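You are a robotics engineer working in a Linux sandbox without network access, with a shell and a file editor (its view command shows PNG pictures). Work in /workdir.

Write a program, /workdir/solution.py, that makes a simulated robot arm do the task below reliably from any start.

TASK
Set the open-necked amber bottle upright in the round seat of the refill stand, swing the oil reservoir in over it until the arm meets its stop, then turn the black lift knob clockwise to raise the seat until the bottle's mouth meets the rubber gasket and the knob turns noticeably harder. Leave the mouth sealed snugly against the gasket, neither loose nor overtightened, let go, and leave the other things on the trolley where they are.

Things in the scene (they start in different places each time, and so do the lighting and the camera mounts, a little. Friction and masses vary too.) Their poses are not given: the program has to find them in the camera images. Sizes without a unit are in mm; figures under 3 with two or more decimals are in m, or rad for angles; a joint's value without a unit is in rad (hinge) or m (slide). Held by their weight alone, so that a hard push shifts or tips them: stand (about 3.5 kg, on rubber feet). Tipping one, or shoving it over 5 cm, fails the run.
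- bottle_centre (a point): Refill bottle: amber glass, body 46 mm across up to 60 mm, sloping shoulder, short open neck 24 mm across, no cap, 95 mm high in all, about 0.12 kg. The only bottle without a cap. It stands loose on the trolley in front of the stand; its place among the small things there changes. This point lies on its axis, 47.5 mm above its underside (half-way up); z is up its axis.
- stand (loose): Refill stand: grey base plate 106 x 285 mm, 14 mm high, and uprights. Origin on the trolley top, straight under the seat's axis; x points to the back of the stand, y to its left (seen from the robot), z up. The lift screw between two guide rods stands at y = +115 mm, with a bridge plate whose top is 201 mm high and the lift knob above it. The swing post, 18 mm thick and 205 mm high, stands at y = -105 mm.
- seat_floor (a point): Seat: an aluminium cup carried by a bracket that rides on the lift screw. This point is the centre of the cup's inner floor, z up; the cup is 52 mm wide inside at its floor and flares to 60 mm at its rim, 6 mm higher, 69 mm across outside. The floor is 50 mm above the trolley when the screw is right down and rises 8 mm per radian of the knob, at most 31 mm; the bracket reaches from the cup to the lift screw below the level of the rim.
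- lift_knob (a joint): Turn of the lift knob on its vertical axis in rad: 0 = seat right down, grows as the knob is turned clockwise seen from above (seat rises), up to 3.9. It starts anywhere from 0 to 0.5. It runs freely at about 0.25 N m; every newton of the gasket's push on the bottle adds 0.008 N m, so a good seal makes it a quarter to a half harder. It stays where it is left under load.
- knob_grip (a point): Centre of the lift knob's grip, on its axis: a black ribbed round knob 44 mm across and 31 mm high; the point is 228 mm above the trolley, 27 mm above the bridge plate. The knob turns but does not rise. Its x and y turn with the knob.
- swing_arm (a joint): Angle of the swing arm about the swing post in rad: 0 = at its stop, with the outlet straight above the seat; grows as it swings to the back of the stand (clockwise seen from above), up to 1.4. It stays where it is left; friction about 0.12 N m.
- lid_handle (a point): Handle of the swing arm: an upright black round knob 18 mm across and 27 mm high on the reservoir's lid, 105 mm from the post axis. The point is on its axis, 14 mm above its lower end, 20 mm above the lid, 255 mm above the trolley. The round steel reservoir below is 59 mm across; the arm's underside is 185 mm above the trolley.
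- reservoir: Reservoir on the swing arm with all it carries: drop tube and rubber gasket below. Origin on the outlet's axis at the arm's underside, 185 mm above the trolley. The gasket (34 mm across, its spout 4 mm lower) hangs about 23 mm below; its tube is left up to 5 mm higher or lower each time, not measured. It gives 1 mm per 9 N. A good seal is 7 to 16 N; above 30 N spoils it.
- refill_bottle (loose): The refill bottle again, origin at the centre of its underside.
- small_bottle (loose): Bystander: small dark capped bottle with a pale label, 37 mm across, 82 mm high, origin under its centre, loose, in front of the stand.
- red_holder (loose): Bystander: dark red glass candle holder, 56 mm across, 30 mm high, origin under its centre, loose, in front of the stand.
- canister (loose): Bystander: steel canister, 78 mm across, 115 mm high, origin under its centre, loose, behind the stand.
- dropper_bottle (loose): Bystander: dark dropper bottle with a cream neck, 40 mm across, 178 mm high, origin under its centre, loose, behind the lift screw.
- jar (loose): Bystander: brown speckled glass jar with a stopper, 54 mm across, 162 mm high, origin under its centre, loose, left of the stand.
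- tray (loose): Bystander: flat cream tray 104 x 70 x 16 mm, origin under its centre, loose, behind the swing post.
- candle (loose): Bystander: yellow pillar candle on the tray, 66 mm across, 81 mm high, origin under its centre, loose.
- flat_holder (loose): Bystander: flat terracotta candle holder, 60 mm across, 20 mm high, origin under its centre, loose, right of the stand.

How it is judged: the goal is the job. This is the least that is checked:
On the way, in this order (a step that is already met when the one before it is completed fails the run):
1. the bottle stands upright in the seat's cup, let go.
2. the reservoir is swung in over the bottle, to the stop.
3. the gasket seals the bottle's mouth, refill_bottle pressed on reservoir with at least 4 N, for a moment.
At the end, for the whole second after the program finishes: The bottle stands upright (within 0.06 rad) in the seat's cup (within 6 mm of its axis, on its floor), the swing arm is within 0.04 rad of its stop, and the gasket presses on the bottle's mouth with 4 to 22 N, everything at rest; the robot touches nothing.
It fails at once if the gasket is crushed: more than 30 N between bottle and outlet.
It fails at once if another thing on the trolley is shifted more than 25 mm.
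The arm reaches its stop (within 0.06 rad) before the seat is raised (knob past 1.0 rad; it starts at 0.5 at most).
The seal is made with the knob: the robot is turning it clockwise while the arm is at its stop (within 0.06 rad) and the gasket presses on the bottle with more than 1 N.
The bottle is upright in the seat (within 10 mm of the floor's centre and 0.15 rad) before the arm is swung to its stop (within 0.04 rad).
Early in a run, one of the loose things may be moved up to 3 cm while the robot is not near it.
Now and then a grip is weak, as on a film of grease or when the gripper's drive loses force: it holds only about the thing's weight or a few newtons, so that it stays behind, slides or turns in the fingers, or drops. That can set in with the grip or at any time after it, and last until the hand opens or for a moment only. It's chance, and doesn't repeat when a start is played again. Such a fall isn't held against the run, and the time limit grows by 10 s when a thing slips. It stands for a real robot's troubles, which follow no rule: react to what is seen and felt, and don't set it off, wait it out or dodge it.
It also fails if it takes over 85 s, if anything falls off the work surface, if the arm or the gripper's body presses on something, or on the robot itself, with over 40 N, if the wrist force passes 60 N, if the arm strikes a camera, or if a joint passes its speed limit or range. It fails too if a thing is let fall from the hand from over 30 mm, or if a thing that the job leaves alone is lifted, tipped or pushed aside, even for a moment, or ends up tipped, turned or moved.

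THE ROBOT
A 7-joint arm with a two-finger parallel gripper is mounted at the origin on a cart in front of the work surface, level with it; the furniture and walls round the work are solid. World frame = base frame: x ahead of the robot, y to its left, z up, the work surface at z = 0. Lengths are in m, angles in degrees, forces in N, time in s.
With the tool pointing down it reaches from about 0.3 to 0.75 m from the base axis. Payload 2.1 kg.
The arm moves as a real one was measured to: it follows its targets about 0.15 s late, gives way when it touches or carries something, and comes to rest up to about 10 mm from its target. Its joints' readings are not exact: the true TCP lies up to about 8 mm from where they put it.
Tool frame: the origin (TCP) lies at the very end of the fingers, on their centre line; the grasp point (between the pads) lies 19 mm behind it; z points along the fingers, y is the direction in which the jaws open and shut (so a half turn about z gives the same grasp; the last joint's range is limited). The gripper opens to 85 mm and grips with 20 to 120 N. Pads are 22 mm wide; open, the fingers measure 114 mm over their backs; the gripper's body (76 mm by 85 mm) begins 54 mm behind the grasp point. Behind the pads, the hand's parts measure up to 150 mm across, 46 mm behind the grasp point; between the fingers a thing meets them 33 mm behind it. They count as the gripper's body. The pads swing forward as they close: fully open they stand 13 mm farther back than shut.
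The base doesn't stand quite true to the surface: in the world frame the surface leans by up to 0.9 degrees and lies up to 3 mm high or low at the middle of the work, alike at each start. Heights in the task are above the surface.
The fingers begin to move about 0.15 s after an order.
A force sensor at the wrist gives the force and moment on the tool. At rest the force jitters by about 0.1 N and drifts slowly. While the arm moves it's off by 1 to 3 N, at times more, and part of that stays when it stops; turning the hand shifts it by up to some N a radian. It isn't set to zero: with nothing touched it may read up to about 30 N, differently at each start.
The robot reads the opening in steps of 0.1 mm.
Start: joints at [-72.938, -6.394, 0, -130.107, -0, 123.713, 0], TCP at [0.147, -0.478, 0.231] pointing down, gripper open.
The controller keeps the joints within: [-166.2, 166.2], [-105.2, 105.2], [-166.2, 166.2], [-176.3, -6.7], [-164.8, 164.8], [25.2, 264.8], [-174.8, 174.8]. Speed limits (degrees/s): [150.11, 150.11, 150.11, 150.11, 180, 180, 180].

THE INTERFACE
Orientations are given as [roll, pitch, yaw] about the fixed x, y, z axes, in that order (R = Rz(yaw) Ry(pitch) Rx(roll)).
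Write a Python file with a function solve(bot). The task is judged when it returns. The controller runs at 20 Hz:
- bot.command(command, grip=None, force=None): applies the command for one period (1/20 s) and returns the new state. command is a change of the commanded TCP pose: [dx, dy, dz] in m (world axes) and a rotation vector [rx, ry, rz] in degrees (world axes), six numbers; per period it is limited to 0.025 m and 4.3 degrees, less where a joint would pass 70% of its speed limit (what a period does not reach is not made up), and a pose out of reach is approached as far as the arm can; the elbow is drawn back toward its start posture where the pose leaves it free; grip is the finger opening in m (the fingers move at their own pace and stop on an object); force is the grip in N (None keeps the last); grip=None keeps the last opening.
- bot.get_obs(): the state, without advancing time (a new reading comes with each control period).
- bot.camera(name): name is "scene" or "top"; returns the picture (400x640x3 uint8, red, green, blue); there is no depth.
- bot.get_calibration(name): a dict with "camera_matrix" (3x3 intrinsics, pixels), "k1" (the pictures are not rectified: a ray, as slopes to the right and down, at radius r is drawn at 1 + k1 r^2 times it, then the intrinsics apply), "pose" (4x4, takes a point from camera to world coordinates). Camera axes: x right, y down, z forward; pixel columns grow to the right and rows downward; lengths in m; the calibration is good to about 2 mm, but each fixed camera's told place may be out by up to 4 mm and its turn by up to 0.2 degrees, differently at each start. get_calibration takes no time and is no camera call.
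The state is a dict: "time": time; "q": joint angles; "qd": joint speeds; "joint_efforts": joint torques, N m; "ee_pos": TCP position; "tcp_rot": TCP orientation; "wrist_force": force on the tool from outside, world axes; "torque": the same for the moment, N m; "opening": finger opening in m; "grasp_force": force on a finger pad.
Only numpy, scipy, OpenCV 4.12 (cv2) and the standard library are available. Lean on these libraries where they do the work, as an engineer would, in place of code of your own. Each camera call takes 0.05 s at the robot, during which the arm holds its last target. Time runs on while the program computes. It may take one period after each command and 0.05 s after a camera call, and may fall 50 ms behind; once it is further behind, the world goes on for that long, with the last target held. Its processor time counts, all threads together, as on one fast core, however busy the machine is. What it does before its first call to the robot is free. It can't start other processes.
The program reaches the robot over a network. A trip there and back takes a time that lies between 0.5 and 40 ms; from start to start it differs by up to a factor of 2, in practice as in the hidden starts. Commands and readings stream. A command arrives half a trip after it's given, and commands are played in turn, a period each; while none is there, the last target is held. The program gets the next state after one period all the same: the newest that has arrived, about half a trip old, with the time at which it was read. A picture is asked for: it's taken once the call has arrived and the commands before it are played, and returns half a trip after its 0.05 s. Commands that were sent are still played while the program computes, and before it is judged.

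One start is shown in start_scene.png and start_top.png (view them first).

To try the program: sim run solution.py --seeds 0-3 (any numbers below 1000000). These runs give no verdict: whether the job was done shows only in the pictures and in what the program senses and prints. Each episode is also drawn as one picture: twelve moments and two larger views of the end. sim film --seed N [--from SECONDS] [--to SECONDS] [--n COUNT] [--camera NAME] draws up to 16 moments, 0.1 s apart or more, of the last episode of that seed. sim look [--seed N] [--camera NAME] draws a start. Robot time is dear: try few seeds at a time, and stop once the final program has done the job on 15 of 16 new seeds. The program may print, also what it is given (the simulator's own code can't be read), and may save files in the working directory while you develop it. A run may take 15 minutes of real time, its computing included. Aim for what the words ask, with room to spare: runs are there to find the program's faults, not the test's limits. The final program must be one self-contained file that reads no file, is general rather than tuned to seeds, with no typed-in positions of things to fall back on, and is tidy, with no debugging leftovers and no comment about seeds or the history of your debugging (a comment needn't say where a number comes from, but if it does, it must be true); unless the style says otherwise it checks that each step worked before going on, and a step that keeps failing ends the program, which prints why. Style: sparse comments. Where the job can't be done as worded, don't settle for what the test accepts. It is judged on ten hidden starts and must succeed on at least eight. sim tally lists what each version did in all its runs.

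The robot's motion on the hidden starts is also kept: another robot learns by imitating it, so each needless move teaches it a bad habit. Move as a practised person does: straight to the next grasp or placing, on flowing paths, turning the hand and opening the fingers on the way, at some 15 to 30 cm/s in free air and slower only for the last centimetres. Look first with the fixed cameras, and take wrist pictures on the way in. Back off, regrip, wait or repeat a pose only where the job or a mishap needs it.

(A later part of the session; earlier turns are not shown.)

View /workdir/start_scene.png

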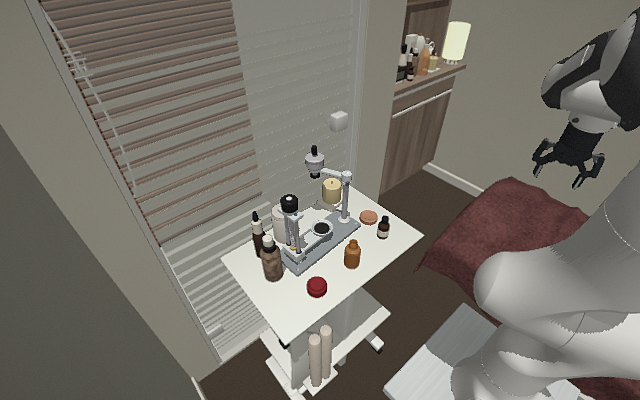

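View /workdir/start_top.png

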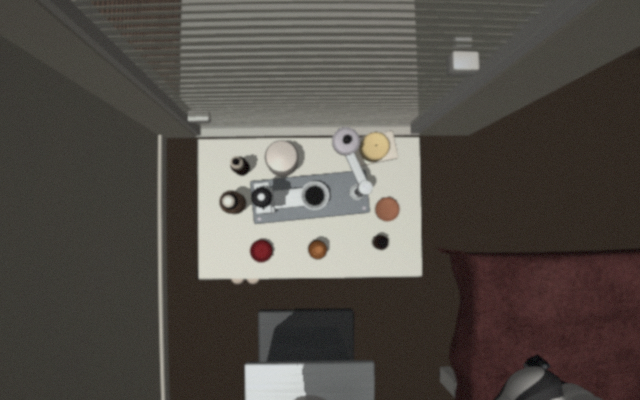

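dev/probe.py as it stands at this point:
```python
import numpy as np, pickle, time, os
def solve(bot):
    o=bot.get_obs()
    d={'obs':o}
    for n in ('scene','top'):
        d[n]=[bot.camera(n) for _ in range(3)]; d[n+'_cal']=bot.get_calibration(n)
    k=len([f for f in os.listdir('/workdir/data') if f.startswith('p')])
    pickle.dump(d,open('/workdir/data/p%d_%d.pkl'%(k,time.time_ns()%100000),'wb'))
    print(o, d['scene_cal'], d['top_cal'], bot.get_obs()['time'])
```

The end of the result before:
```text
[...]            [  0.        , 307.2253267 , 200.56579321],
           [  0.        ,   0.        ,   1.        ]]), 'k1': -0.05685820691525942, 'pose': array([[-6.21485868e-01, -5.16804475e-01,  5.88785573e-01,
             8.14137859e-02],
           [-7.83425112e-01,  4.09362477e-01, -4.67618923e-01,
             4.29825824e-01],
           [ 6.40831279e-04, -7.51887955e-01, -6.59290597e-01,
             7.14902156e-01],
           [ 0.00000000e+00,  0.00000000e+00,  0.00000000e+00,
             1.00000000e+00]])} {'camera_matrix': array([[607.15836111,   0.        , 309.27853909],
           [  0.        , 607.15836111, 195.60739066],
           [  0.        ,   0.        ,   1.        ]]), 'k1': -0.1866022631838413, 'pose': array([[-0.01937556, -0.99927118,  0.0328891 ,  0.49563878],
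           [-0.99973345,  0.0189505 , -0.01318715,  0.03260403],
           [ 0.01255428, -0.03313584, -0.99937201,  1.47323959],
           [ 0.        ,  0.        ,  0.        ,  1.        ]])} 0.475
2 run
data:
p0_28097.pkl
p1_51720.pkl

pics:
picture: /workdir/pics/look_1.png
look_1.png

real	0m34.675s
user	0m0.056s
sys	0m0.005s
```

```bash
cd /workdir; sed -i '/print(o/d' dev/probe.py; time sim run dev/probe.py --seeds 2-11 | grep -c ran; ls data pics; cat > dev/view.py <<'E'
import pickle,glob,cv2,numpy as np,sys
def load(k): return pickle.load(open(glob.glob('/workdir/data/p%d_*'%k)[0],'rb'))
if __name__=='__main__':
    k=int(sys.argv[1]); d=load(k)
    a=d['scene'][0][130:330,210:440]; b=np.mean(d['top'],0).astype(np.uint8)[110:310,190:420]
    cv2.imwrite('v.png',cv2.resize(np.hstack([a,b]),None,fx=4,fy=4,interpolation=cv2.INTER_CUBIC)[...,::-1])
E
python3 dev/view.py 0
```

View /workdir/v.png

View /workdir/pics/look_1.png

```text
10
data:
p0_28097.pkl
p10_12803.pkl
p11_97694.pkl
p1_51720.pkl
p2_63492.pkl
p3_36772.pkl
p4_57197.pkl
p5_65803.pkl
p6_98307.pkl
p7_44318.pkl
p8_4826.pkl
p9_20986.pkl

pics:
look_1.png

real	1m36.036s
user	0m0.035s
sys	0m0.026s
```

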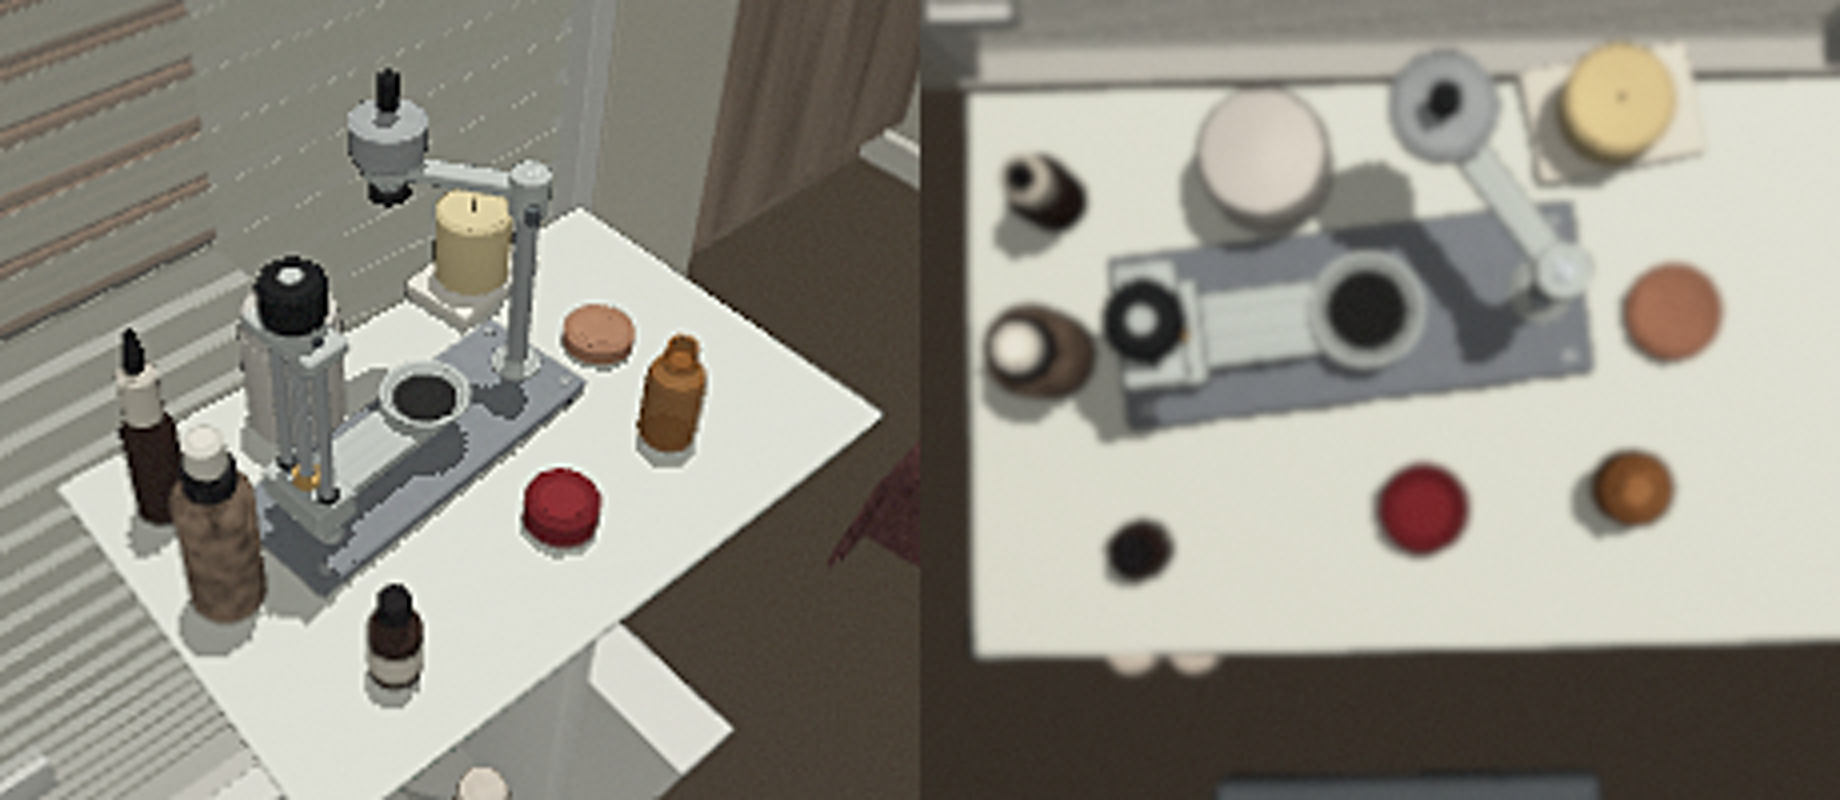

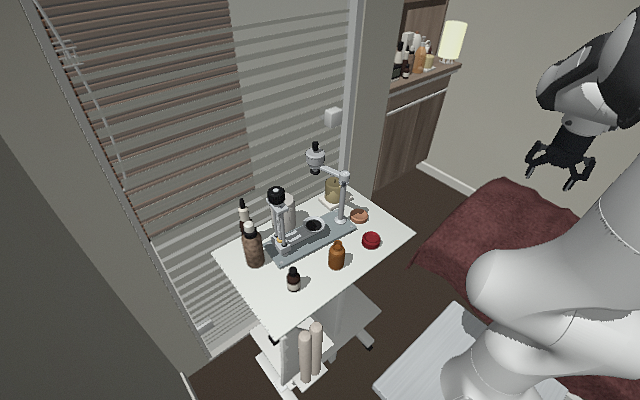

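```bash
cd /workdir; cat > dev/mont.py <<'E'
from view import *
T=[];S=[]
for k in range(12):
    d=load(k)
    S.append(d['scene'][0][130:330,210:440]); T.append(d['top'][0][110:310,190:430])
for n,L in (('s',S),('t',T)):
    m=np.vstack([np.hstack(L[i*4:i*4+4]) for i in range(3)])
    cv2.imwrite('m%s.png'%n,cv2.resize(m,None,fx=2,fy=2,interpolation=cv2.INTER_CUBIC)[...,::-1])
E
python3 dev/mont.py
```

View /workdir/ms.png

View /workdir/mt.png

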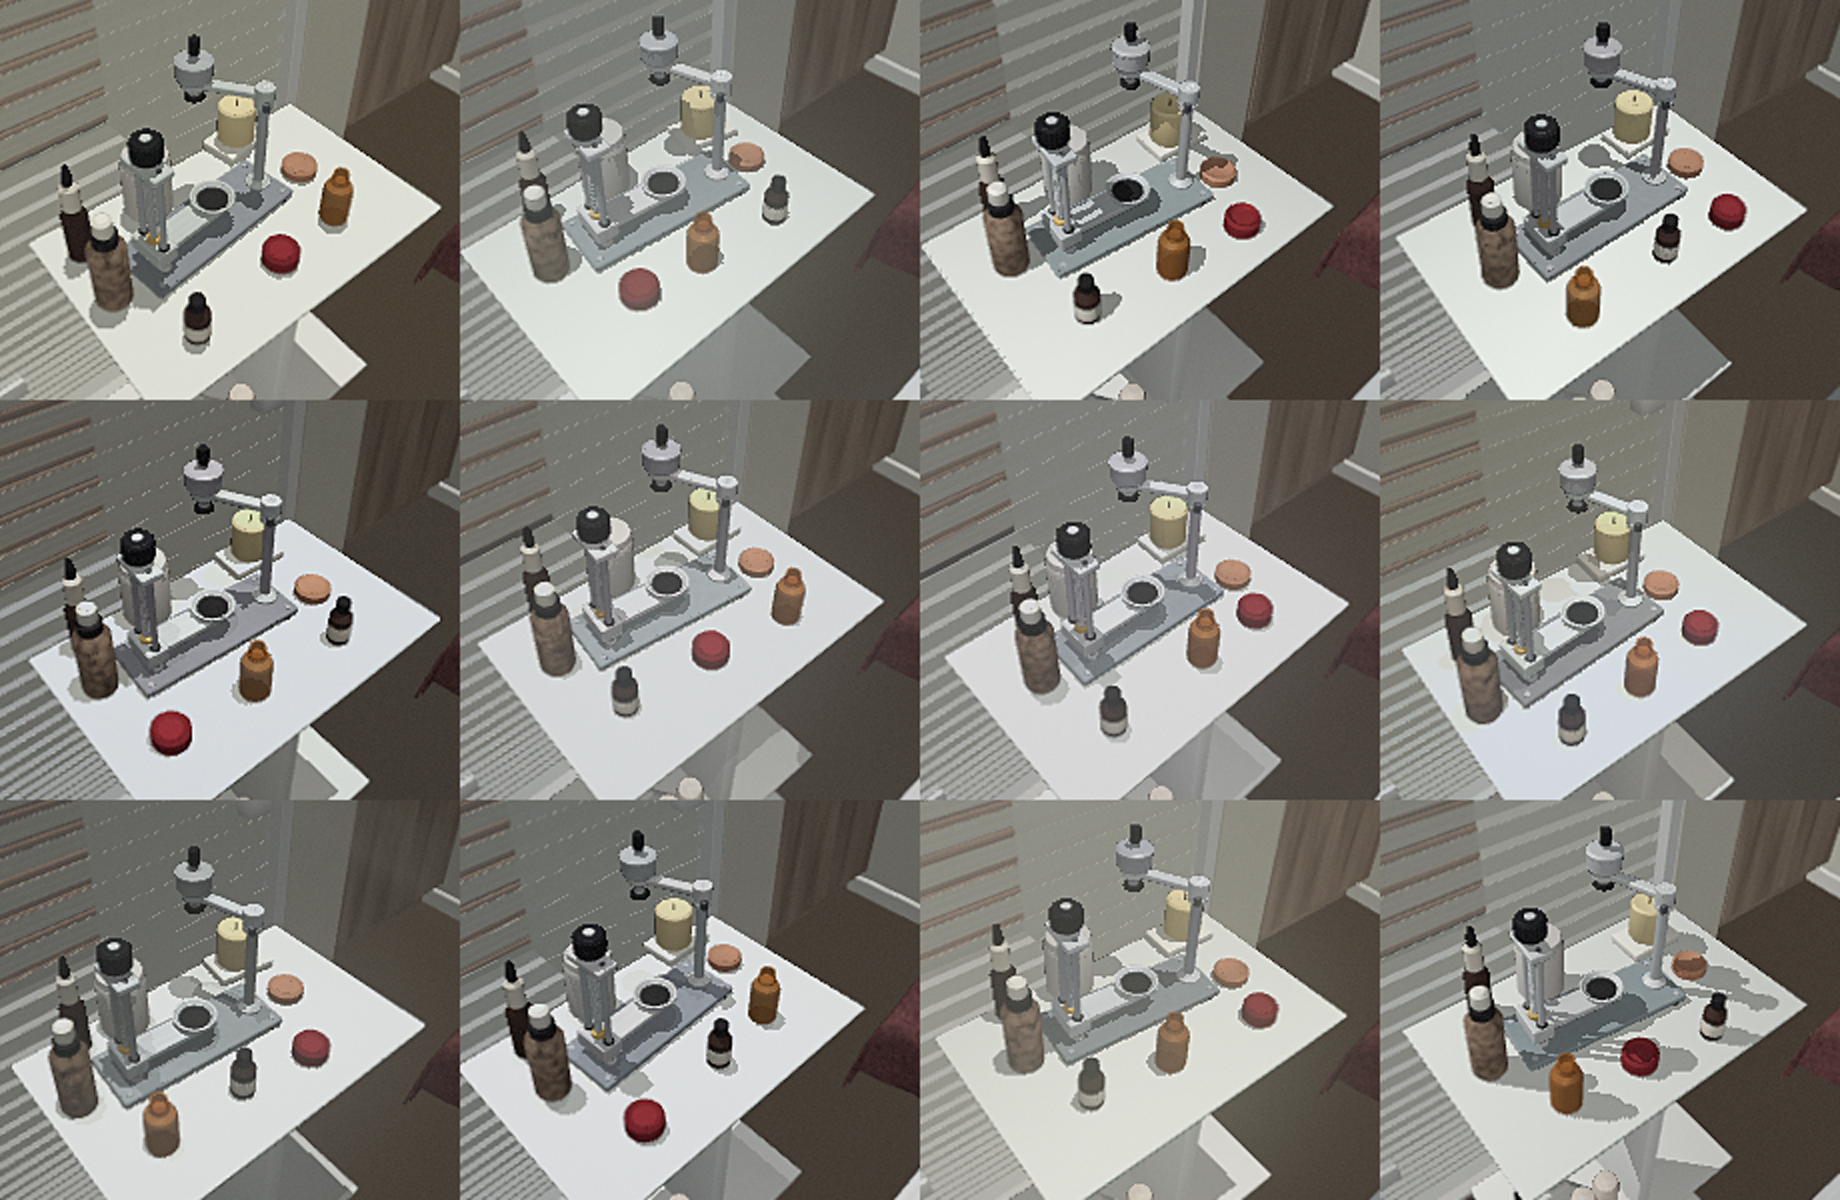

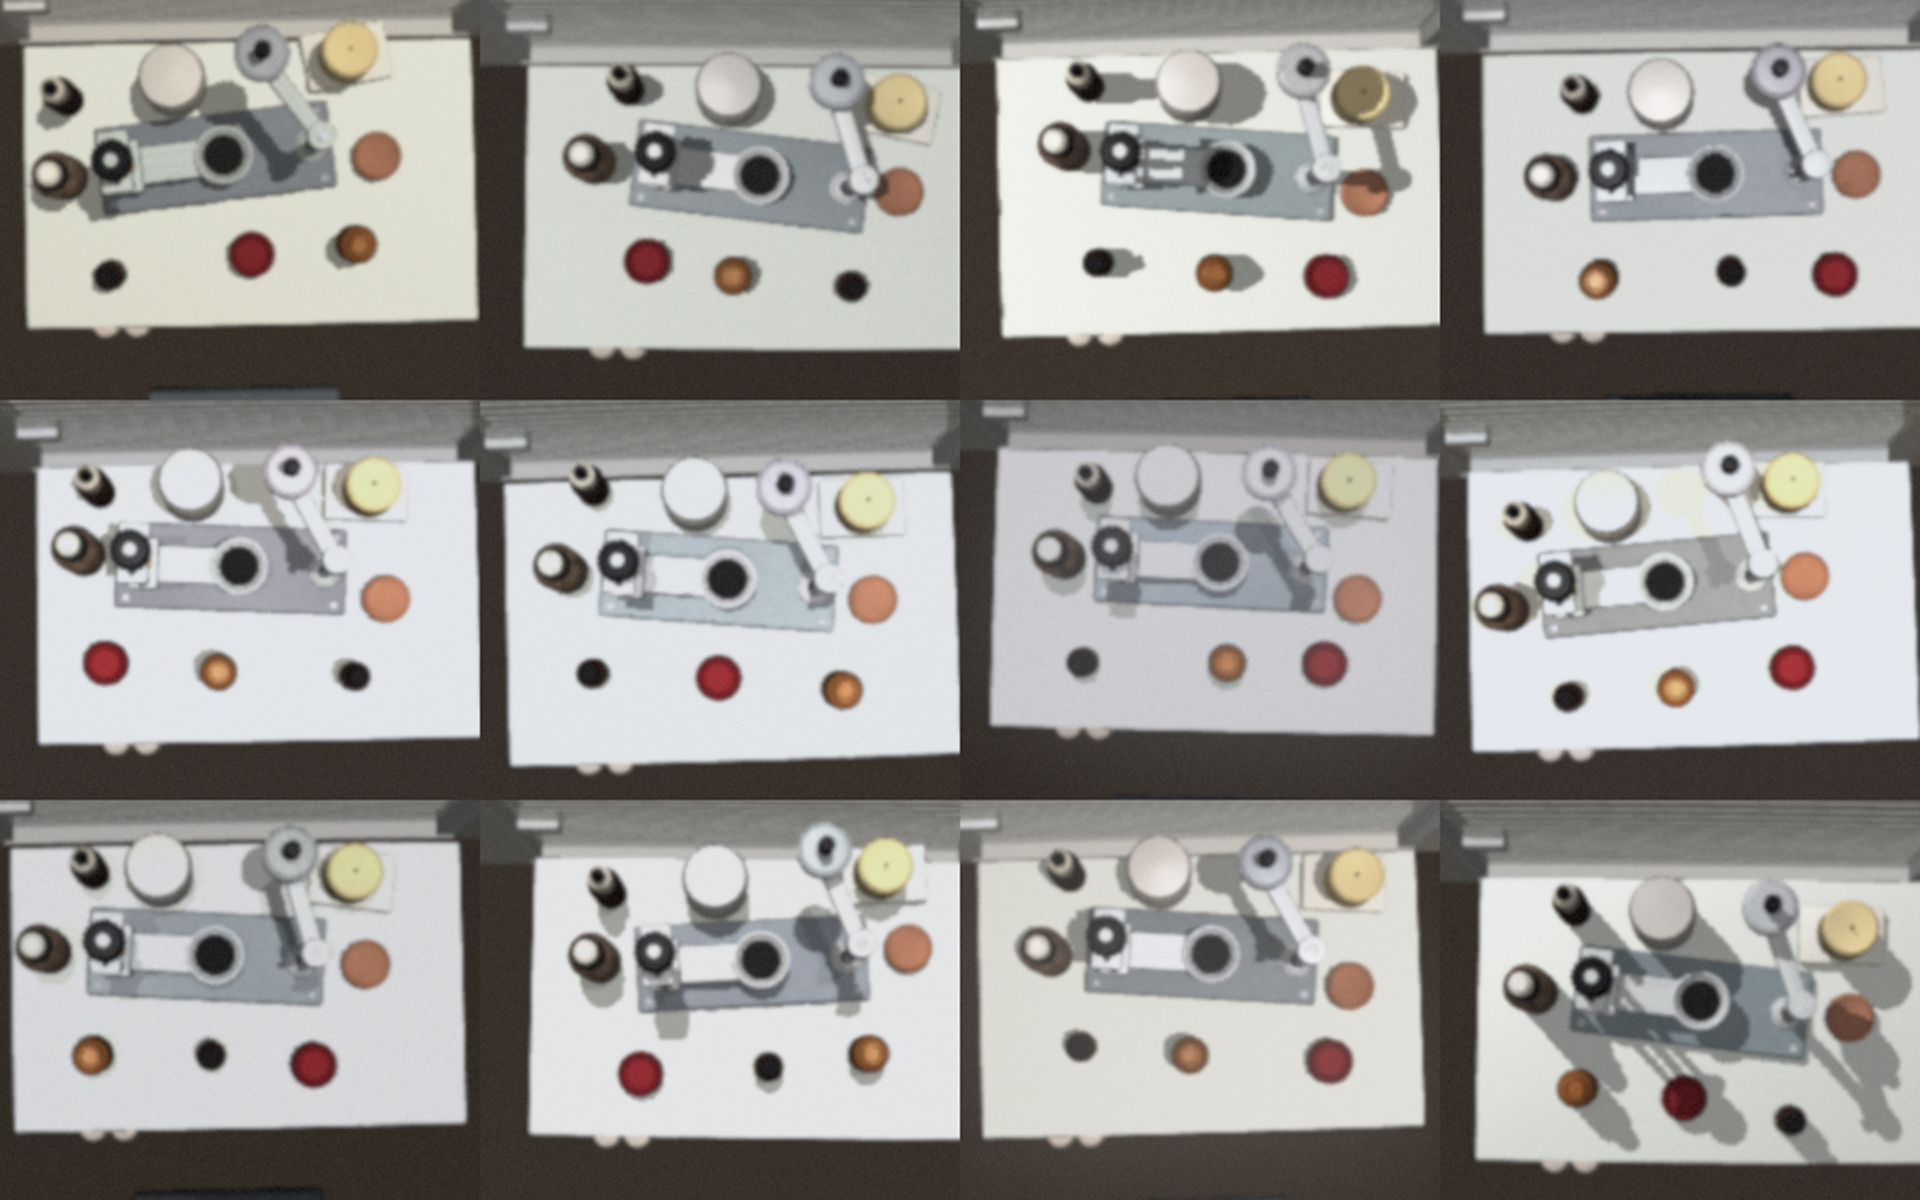

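```bash
cd /workdir; cat > dev/z.py <<'E'
from view import *
L=[]
for k in (3,10):
    d=load(k); a=d['scene'][0][135:300,265:385]
    L.append(cv2.resize(a,None,fx=8,fy=8,interpolation=cv2.INTER_NEAREST))
    print([np.std(d[n][0].astype(float)-d[n][1])/1.414 for n in('scene','top')])
cv2.imwrite('v.png',np.hstack(L)[...,::-1])
for k in range(12):
    d=load(k); print(k,d['scene_cal']['pose'][:3,3].round(3),d['top_cal']['pose'][:3,3].round(3),d['top_cal']['k1'],d['top_cal']['camera_matrix'][0], d['obs']['torque'].round(2))
E
python3 dev/z.py
```

View /workdir/v.png

```text
[np.float64(1.5010230754070204), np.float64(1.949789524123874)]
[np.float64(1.2761048054474382), np.float64(1.8581081339104566)]
0 [0.081 0.43  0.715] [0.496 0.033 1.473] -0.1866022631838413 [607.15836111   0.         309.27853909] [ 0.02 -0.01  0.02]
1 [0.066 0.412 0.71 ] [0.493 0.044 1.476] -0.1866022631838413 [607.15836111   0.         309.27853909] [ 0.24 -0.01  0.07]
2 [0.062 0.41  0.721] [0.48  0.026 1.5  ] -0.1866022631838413 [607.15836111   0.         309.27853909] [ 0.06 -0.16  0.04]
3 [0.071 0.421 0.725] [0.496 0.026 1.495] -0.1866022631838413 [607.15836111   0.         309.27853909] [-0.01 -0.05  0.02]
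4 [0.072 0.438 0.712] [0.471 0.032 1.5  ] -0.1866022631838413 [607.15836111   0.         309.27853909] [-0.58 -0.06 -0.27]
5 [0.078 0.433 0.735] [0.497 0.031 1.471] -0.1866022631838413 [607.15836111   0.         309.27853909] [-0.03  0.23  0.08]
6 [0.083 0.438 0.736] [0.48  0.013 1.5  ] -0.1866022631838413 [607.15836111   0.         309.27853909] [ 0.31  0.15 -0.27]
7 [0.05  0.43  0.732] [0.47  0.039 1.49 ] -0.1866022631838413 [607.15836111   0.         309.27853909] [ 0.1  -0.03 -0.  ]
8 [0.053 0.417 0.709] [0.497 0.043 1.469] -0.1866022631838413 [607.15836111   0.         309.27853909] [-0.17 -0.05 -0.06]
9 [0.064 0.443 0.712] [0.468 0.026 1.496] -0.1866022631838413 [607.15836111   0.         309.27853909] [-0.08  0.02  0.05]
10 [0.053 0.431 0.71 ] [0.484 0.029 1.503] -0.1866022631838413 [607.15836111   0.         309.27853909] [-0.14  0.29 -0.45]
11 [0.054 0.435 0.733] [0.473 0.03  1.47 ] -0.1866022631838413 [607.15836111   0.         309.27853909] [ 0.03 -0.   -0.03]
```

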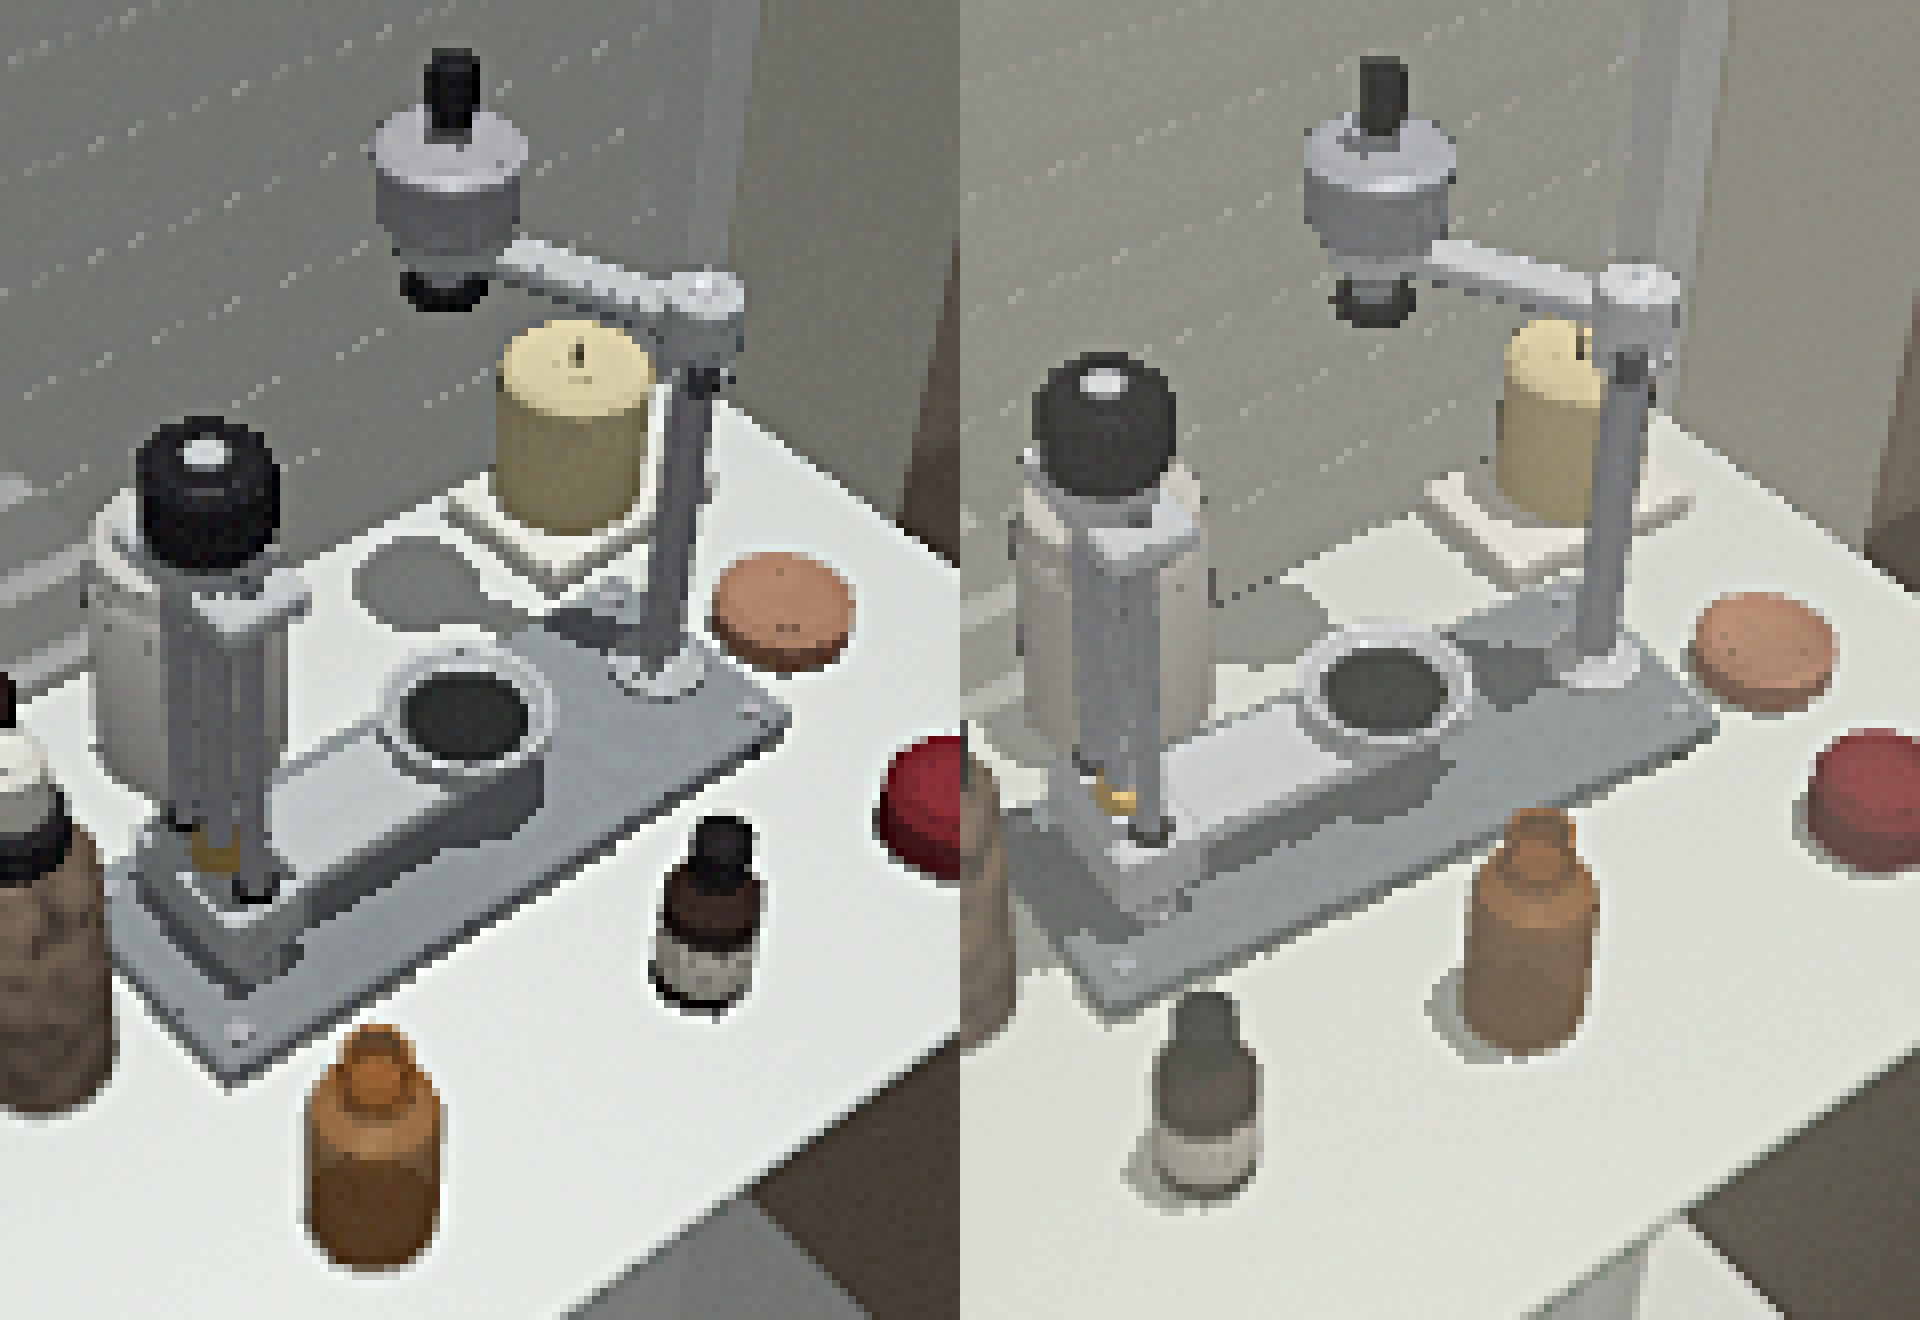

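```bash
cd /workdir; cat > dev/vis.py <<'E'
import numpy as np, cv2
from scipy.optimize import least_squares
from scipy.spatial.transform import Rotation as Rot
cv2.setNumThreads(1)
UP=np.array([0,0,1.])
class Camera:
    def __init__(s,cal):
        s.K=np.array(cal['camera_matrix'],float); s.k1=float(cal['k1']); T=np.array(cal['pose'],float)
        s.R=T[:3,:3]; s.t=T[:3,3]
    def project(s,P):
        c=(np.asarray(P)-s.t)@s.R
        xy=c[...,:2]/c[...,2:]
        xy=xy*(1+s.k1*(xy**2).sum(-1,keepdims=True))
        return xy*s.K[[0,1],[0,1]]+s.K[:2,2]
    def ray(s,uv):
        xy=cv2.undistortPoints(np.array(uv,float).reshape(-1,1,2),s.K,np.array([s.k1,0,0,0]))[0,0]
        return s.R@np.append(xy,1)
    def at_height(s,uv,z):
        d=s.ray(uv); return s.t+d*(z-s.t[2])/d[2]
def sample(img,uv):
    uv=np.asarray(uv,np.float32)
    return cv2.remap(img,uv,None,cv2.INTER_LINEAR,borderMode=cv2.BORDER_REPLICATE)
def shade(im): return np.log(im.astype(np.float32).mean(2)+15)
def amber(im):
    r,g,b=cv2.split(im.astype(np.float32)); return np.minimum(r-g,g-b)/(r+20)
A=np.linspace(0,2*np.pi,32,endpoint=False); RING=np.c_[np.cos(A),np.sin(A),0*A]
def outline(cam,base,profile,n=48):
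    P=np.vstack([base+h*UP+r*RING for h,r in profile])
    H=cv2.convexHull(cam.project(P).astype(np.float32))[:,0].astype(float)
    H=np.vstack([H,H[:1]]); s=np.r_[0,np.cumsum(np.linalg.norm(np.diff(H,axis=0),axis=1))]
    u=np.linspace(0,s[-1],n,endpoint=False); p=np.c_[np.interp(u,s,H[:,0]),np.interp(u,s,H[:,1])]
    t=np.roll(p,-1,0)-np.roll(p,1,0); N=np.c_[t[:,1],-t[:,0]]/np.linalg.norm(t,axis=1)[:,None]
    return p,N*np.sign(((p-p.mean(0))*N).sum())
def snap(f,p,N,reach=3,edge=0.15):
    g=np.arange(-reach,reach+.1,1.); S=np.stack(np.meshgrid(g,g),-1).reshape(-1,1,2)
    sc=np.tanh((sample(f,p-1.0*N+S)-sample(f,p+1.0*N+S))/(2*edge)).mean(1)
    x=np.append(S[sc.argmax(),0],0)
    u=np.arange(-2,2.01,.25)
    for _ in range(2):
        pr=sample(f,(p+x[:2]+x[2]*N)[:,None]+u[:,None]*N[:,None])
        d=np.maximum(pr[:,:-1]-pr[:,1:],0); ok=d.sum(1)>edge
        if ok.sum()<8: return x,0
        w=d[ok]**2; e=(w*(u[1:]-.125)).sum(1)/w.sum(1)
        J=np.c_[N[ok],np.ones(ok.sum())]; dx=np.zeros(3)
        for _ in range(4):
            W=1/(1+((e-J@dx)/.5)**2)
            dx=np.linalg.solve(J.T@(J*W[:,None])+np.diag([.01,.01,1]),J.T@(W*e))
        x+=dx
    return x,W.sum()/len(p)
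CELL=.002
def plan_view(cam,f,z,box):
    X,Y=np.meshgrid(np.arange(box[0],box[1],CELL),np.arange(box[2],box[3],CELL),indexing='ij')
    return sample(f,cam.project(np.dstack([X,Y,0*X+z])))
def ring_mean(v,r0,r1):
    n=int(r1/CELL)+1; g=np.arange(-n,n+1)*CELL; r=np.hypot(*np.meshgrid(g,g)); k=((r>=r0)&(r<=r1)).astype(np.float32)
    return cv2.filter2D(v,-1,k/k.sum(),borderType=cv2.BORDER_REPLICATE)
BOX=(.25,.85,-.4,.4)
def find_stand(cam,im):
    f=shade(im)
    v=plan_view(cam,f,.052,BOX); seat=ring_mean(v,.027,.033)-ring_mean(v,0,.019)
    v=plan_view(cam,f,.244,BOX); knob=ring_mean(v,0,.005)-ring_mean(v,.011,.018)
    best=(-9,)
    for yaw in np.arange(-.6,.6,.02):
        d=.115/CELL*np.array([-np.sin(yaw),np.cos(yaw)])
        k=cv2.warpAffine(knob,np.array([[1,0,-d[1]],[0,1,-d[0]]]),knob.shape[::-1])
        sc=np.maximum(seat,0)*np.maximum(k,0); i=np.unravel_index(sc.argmax(),sc.shape)
        if sc[i]>best[0]: best=(sc[i],BOX[0]+i[0]*CELL,BOX[2]+i[1]*CELL,yaw)
    return best
def rz(a): return Rot.from_euler('z',a).as_matrix()
def stand_pt(st,p): return np.array([st[0],st[1],0])+rz(st[2])@np.array(p,float)
def handle_local(a,z): return [.105*np.sin(a),-.105+.105*np.cos(a),z]
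def find_handle(cam,im,st):
    f=shade(im); ang=np.arange(-.05,1.5,.02)
    P=np.array([stand_pt(st,handle_local(a,.258)) for a in ang])
    sc=sample(f,cam.project(P[:,None]+.022*RING)).mean(1)-sample(f,cam.project(P[:,None]+.005*RING)).mean(1)
    return ang[sc.argmax()],sc.max()
def find_bottle(cam,im,st):
    v=plan_view(cam,amber(im),.05,BOX); sc=ring_mean(v,0,.02)-ring_mean(v,.028,.034)
    X,Y=np.meshgrid(np.arange(BOX[0],BOX[1],CELL),np.arange(BOX[2],BOX[3],CELL),indexing='ij')
    sc[(X-st[0])*np.cos(st[2])+(Y-st[1])*np.sin(st[2])>-.06]=0
    i=np.unravel_index(sc.argmax(),sc.shape); return X[i],Y[i],sc[i]
SEAT=[(0,.0225)]; CAP=[(0,.007)]; KNOB=[(-.0155,.021),(.009,.022),(.0155,.017)]; HANDLE=[(-.014,.009),(.013,.009)]
BOTTLE=[(0,.023),(.06,.023),(.095,.012)]
E
cat > dev/t1.py <<'E'
from view import *; from vis import *; import time
out=[];M=[]
for k in range(12):
    d=load(k); C={n:Camera(d[n+'_cal']) for n in('top','scene')}
    t=time.time()
    s=find_stand(C['top'],d['top'][0]); s2=find_stand(C['scene'],d['scene'][0]); st=s[1:]
    a=find_handle(C['top'],d['top'][0],st); b=find_bottle(C['top'],d['top'][0],st)
    print(k,np.round(s,3),np.round(s2,3),np.round(a,2),np.round(b,3),round(time.time()-t,2))
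    m={};row=[]
    for n in C:
        im=d[n][0]; f=shade(im); big=cv2.resize(im,None,fx=5,fy=5,interpolation=cv2.INTER_NEAREST); txt=''
        for nm,P,pr,ff,e in(('seat',stand_pt(st,[0,0,.052]),SEAT,-f,.15),('knob',stand_pt(st,[0,.115,.228]),KNOB,-f,.15),('cap',stand_pt(st,[0,.115,.244]),CAP,f,.15),('handle',stand_pt(st,handle_local(a[0],.255)),HANDLE,-f,.15),('bottle',np.array([b[0],b[1],0]),BOTTLE,amber(im),.04)):
            p,N=outline(C[n],P,pr); x,q=snap(ff,p,N,5,e); m[n,nm]=C[n].project(P)+x[:2]
            txt+=' %s %s %.2f'%(nm,x.round(1),q)
            for u in p+x[:2]: cv2.circle(big,tuple(((u+.5)*5).astype(int)),1,(0,255,0),-1)
        print('   ',n,txt)
        if n=='scene': out.append(big[135*5:300*5,265*5:385*5])
    M.append((C,m,st,a[0],b))
pickle.dump(M,open('dev/M.pkl','wb'))
cv2.imwrite('v.png',np.vstack([np.hstack(out[:3]),np.hstack(out[8:11])])[...,::-1])
E
python3 dev/t1.py
```

View /workdir/v.png

```text
0 [1.723 0.564 0.032 0.12 ] [1.537 0.566 0.03  0.14 ] [1.03 1.14] [ 0.456 -0.122  0.225] 1.21
    top  seat [-0.1  0.5 -0.2] 0.97 knob [-0.1 -0.1 -0.9] 0.87 cap [-0.4 -0.4  0.8] 0.99 handle [ 0.5  0.4 -1. ] 0.95 bottle [ 0.6  0.6 -1.2] 0.89
    scene  seat [ 0.3 -0.8  0.3] 0.92 knob [ 0.3 -0.7 -0.3] 0.89 cap [ 0.2 -0.3  0.2] 0.95 handle [ 1.  -0.6 -0.6] 0.85 bottle [ 0.1 -1.2 -0.6] 0.85
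1 [ 1.891  0.572 -0.012 -0.12 ] [ 0.876  0.568 -0.014 -0.08 ] [1.15 1.23] [0.454 0.018 0.223] 0.6
    top  seat [ 0.4  0.  -0.3] 0.99 knob [ 0.4  0.3 -0.8] 0.89 cap [ 0.  -0.1  0.8] 0.98 handle [ 0.7 -0.2 -1.1] 0.82 bottle [ 0.   0.1 -0.9] 0.95
    scene  seat [2.2 1.  0.5] 0.91 knob [ 2.4  1.1 -0.1] 0.82 cap [2.3 1.4 0.2] 0.95 handle [ 2.2  1.  -0.2] 0.90 bottle [ 2.1  1.  -0.3] 0.84
2 [ 1.831  0.562 -0.01  -0.1  ] [ 2.196  0.556 -0.004 -0.04 ] [1.25 1.13] [0.438 0.008 0.226] 0.44
    top  seat [ 0.3  0.2 -0.3] 0.93 knob [-0.1  0.6 -0.7] 0.83 cap [0.  0.2 0.7] 0.99 handle [-0.4  0.4 -1. ] 0.86 bottle [ 0.1  0.  -1.2] 0.93
    scene  seat [0.5 2.1 0.3] 0.93 knob [ 0.7  2.8 -0.2] 0.81 cap [0.6 3.2 0.3] 0.96 handle [-0.   2.4 -0.5] 0.76 bottle [ 0.4  1.8 -0.5] 0.83
3 [ 1.285  0.552 -0.018  0.02 ] [ 1.395  0.558 -0.014  0.06 ] [1.17 0.89] [0.428 0.122 0.194] 0.42
    top  seat [ 0.5 -0.3 -0.2] 0.90 knob [ 0.2 -0.3 -0.6] 0.81 cap [-0.3 -0.7  0.6] 0.99 handle [ 0.6 -1.  -0.9] 0.90 bottle [-0.1  0.5 -1.1] 0.93
    scene  seat [-1.2 -0.4  0.5] 0.92 knob [-1.7  0.1 -0. ] 0.84 cap [-1.9  0.6  0.1] 0.98 handle [-1.3 -0.6 -0.2] 0.75 bottle [-1.2  0.1 -0.8] 0.86
4 [ 1.528  0.574  0.02  -0.04 ] [1.812 0.582 0.02  0.   ] [1.03 1.02] [0.448 0.046 0.217] 0.42
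    top  seat [ 0.4  0.2 -0.3] 0.98 knob [ 0.2 -0.4 -0.7] 0.89 cap [ 0.3 -0.6  0.6] 0.99 handle [ 0.3  0.5 -0.9] 0.84 bottle [-0.2  0.  -1.2] 0.92
    scene  seat [-0.6 -1.1  0.4] 0.92 knob [-1.2 -0.9 -0.2] 0.83 cap [-1.2 -0.4  0.2] 0.95 handle [-0.8 -0.7 -0.2] 0.65 bottle [-0.8 -1.3 -0.6] 0.82
5 [ 1.773  0.574  0.002 -0.1  ] [ 1.029  0.582  0.002 -0.06 ] [0.99 1.2 ] [ 0.44  -0.128  0.228] 0.42
    top  seat [-0.1  0.  -0.3] 0.97 knob [-0.1 -0.1 -0.8] 0.90 cap [-0.3 -0.5  0.7] 0.98 handle [ 0.8 -0.4 -0.9] 0.89 bottle [ 0.9  0.3 -1.6] 0.87
    scene  seat [-0.6 -1.3  0.4] 0.92 knob [-1.  -0.7 -0.1] 0.90 cap [-1.  -0.5  0.2] 0.95 handle [-0.5 -0.9 -0.2] 0.81 bottle [-0.2 -1.8 -0.4] 0.86
6 [ 0.73   0.568 -0.01  -0.02 ] [ 1.011  0.574 -0.008  0.02 ] [0.97 0.86] [ 0.446 -0.022  0.159] 0.45
    top  seat [0.4 0.2 0.1] 0.98 knob [ 0.1  0.2 -0.5] 0.89 cap [-0.2 -0.2  0.4] 0.99 handle [ 0.2  0.5 -0.8] 0.96 bottle [ 0.2 -0.4 -1.1] 0.94
    scene  seat [-0.7 -0.7  0.4] 0.92 knob [-1.4 -0.3 -0.1] 0.82 cap [-1.5 -0.1  0.2] 0.96 handle [-0.7 -0.7 -0.3] 0.90 bottle [-1.4 -1.  -0.3] 0.85
7 [1.527 0.56  0.03  0.08 ] [1.012 0.568 0.03  0.12 ] [1.31 0.97] [0.434 0.02  0.22 ] 0.45
    top  seat [ 0.5  0.5 -0.2] 0.98 knob [ 0.4 -0.1 -0.7] 0.90 cap [ 0.  -0.4  0.6] 0.99 handle [ 0.2  1.1 -1. ] 0.82 bottle [ 0.3  0.4 -1. ] 0.89
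    scene  seat [-0.6 -1.2  0.5] 0.91 knob [-1.2 -0.8 -0.1] 0.87 cap [-1.3 -0.6  0.2] 0.97 handle [-0.7 -0.7 -0.2] 0.89 bottle [-0.7 -1.2 -0.4] 0.81
8 [ 1.643  0.572  0.024 -0.04 ] [ 1.065  0.568  0.026 -0.02 ] [-0.05  1.  ] [0.456 0.17  0.219] 0.42
    top  seat [-0.3  0.4 -0.2] 0.96 knob [-0.3 -0.3 -0.8] 0.90 cap [-0.6 -0.5  0.7] 0.98 handle [-2.3 -0.9  0.8] 0.40 bottle [-0.2  0.3 -1.4] 0.88
    scene  seat [0.9 1.7 0.5] 0.92 knob [ 0.   1.6 -0.1] 0.83 cap [0.2 1.8 0.2] 0.97 handle [ 0.3 -2.5  1.1] 0.38 bottle [ 1.   1.6 -0.5] 0.84
9 [ 1.527  0.582 -0.01   0.08 ] [ 1.686  0.576 -0.008  0.12 ] [1.23 0.96] [ 0.47  -0.14   0.228] 0.43
    top  seat [ 0.4  0.2 -0.2] 0.97 knob [-0.1 -0.3 -0.8] 0.88 cap [-0.1 -0.7  0.7] 0.99 handle [ 0.2  0.9 -1.1] 0.96 bottle [ 1.1 -0.2 -1.5] 0.80
    scene  seat [1.8 1.2 0.3] 0.93 knob [ 1.6  1.5 -0.2] 0.85 cap [1.5 1.7 0.3] 0.96 handle [ 2.3  0.7 -0.5] 0.78 bottle [ 1.8  0.7 -0.4] 0.89
10 [ 0.923  0.58  -0.016 -0.08 ] [ 0.717  0.582 -0.016 -0.04 ] [0.97 1.01] [0.458 0.014 0.143] 0.43
    top  seat [-0.3  0.4  0.1] 0.96 knob [-0.6  0.3 -0.6] 0.88 cap [-0.5  0.   0.5] 0.99 handle [ 0.6 -0.3 -0.8] 0.85 bottle [ 0.1 -0.4 -0.8] 0.93
    scene  seat [0.  0.2 0.5] 0.92 knob [-0.2  0.2  0. ] 0.79 cap [-0.2  0.3  0.2] 0.96 handle [ 0.7 -0.4 -0.3] 0.80 bottle [ 0.2 -0.6 -0.3] 0.86
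11 [ 1.882  0.548  0.    -0.12 ] [ 1.865  0.552  0.002 -0.08 ] [1.11 1.29] [0.444 0.142 0.227] 0.43
    top  seat [ 0.3 -0.  -0.3] 0.97 knob [ 0.2  0.3 -1.1] 0.89 cap [-0.1  0.   0.8] 0.99 handle [-0.2 -0.6 -1.2] 0.92 bottle [-0.5 -0.2 -1.2] 0.92
    scene  seat [-0.6 -0.2  0.3] 0.93 knob [-0.8  0.  -0.2] 0.83 cap [-0.9  0.4  0.3] 0.95 handle [-1.2 -0.3 -0.5] 0.78 bottle [-1.  -0.6 -0.5] 0.82
```

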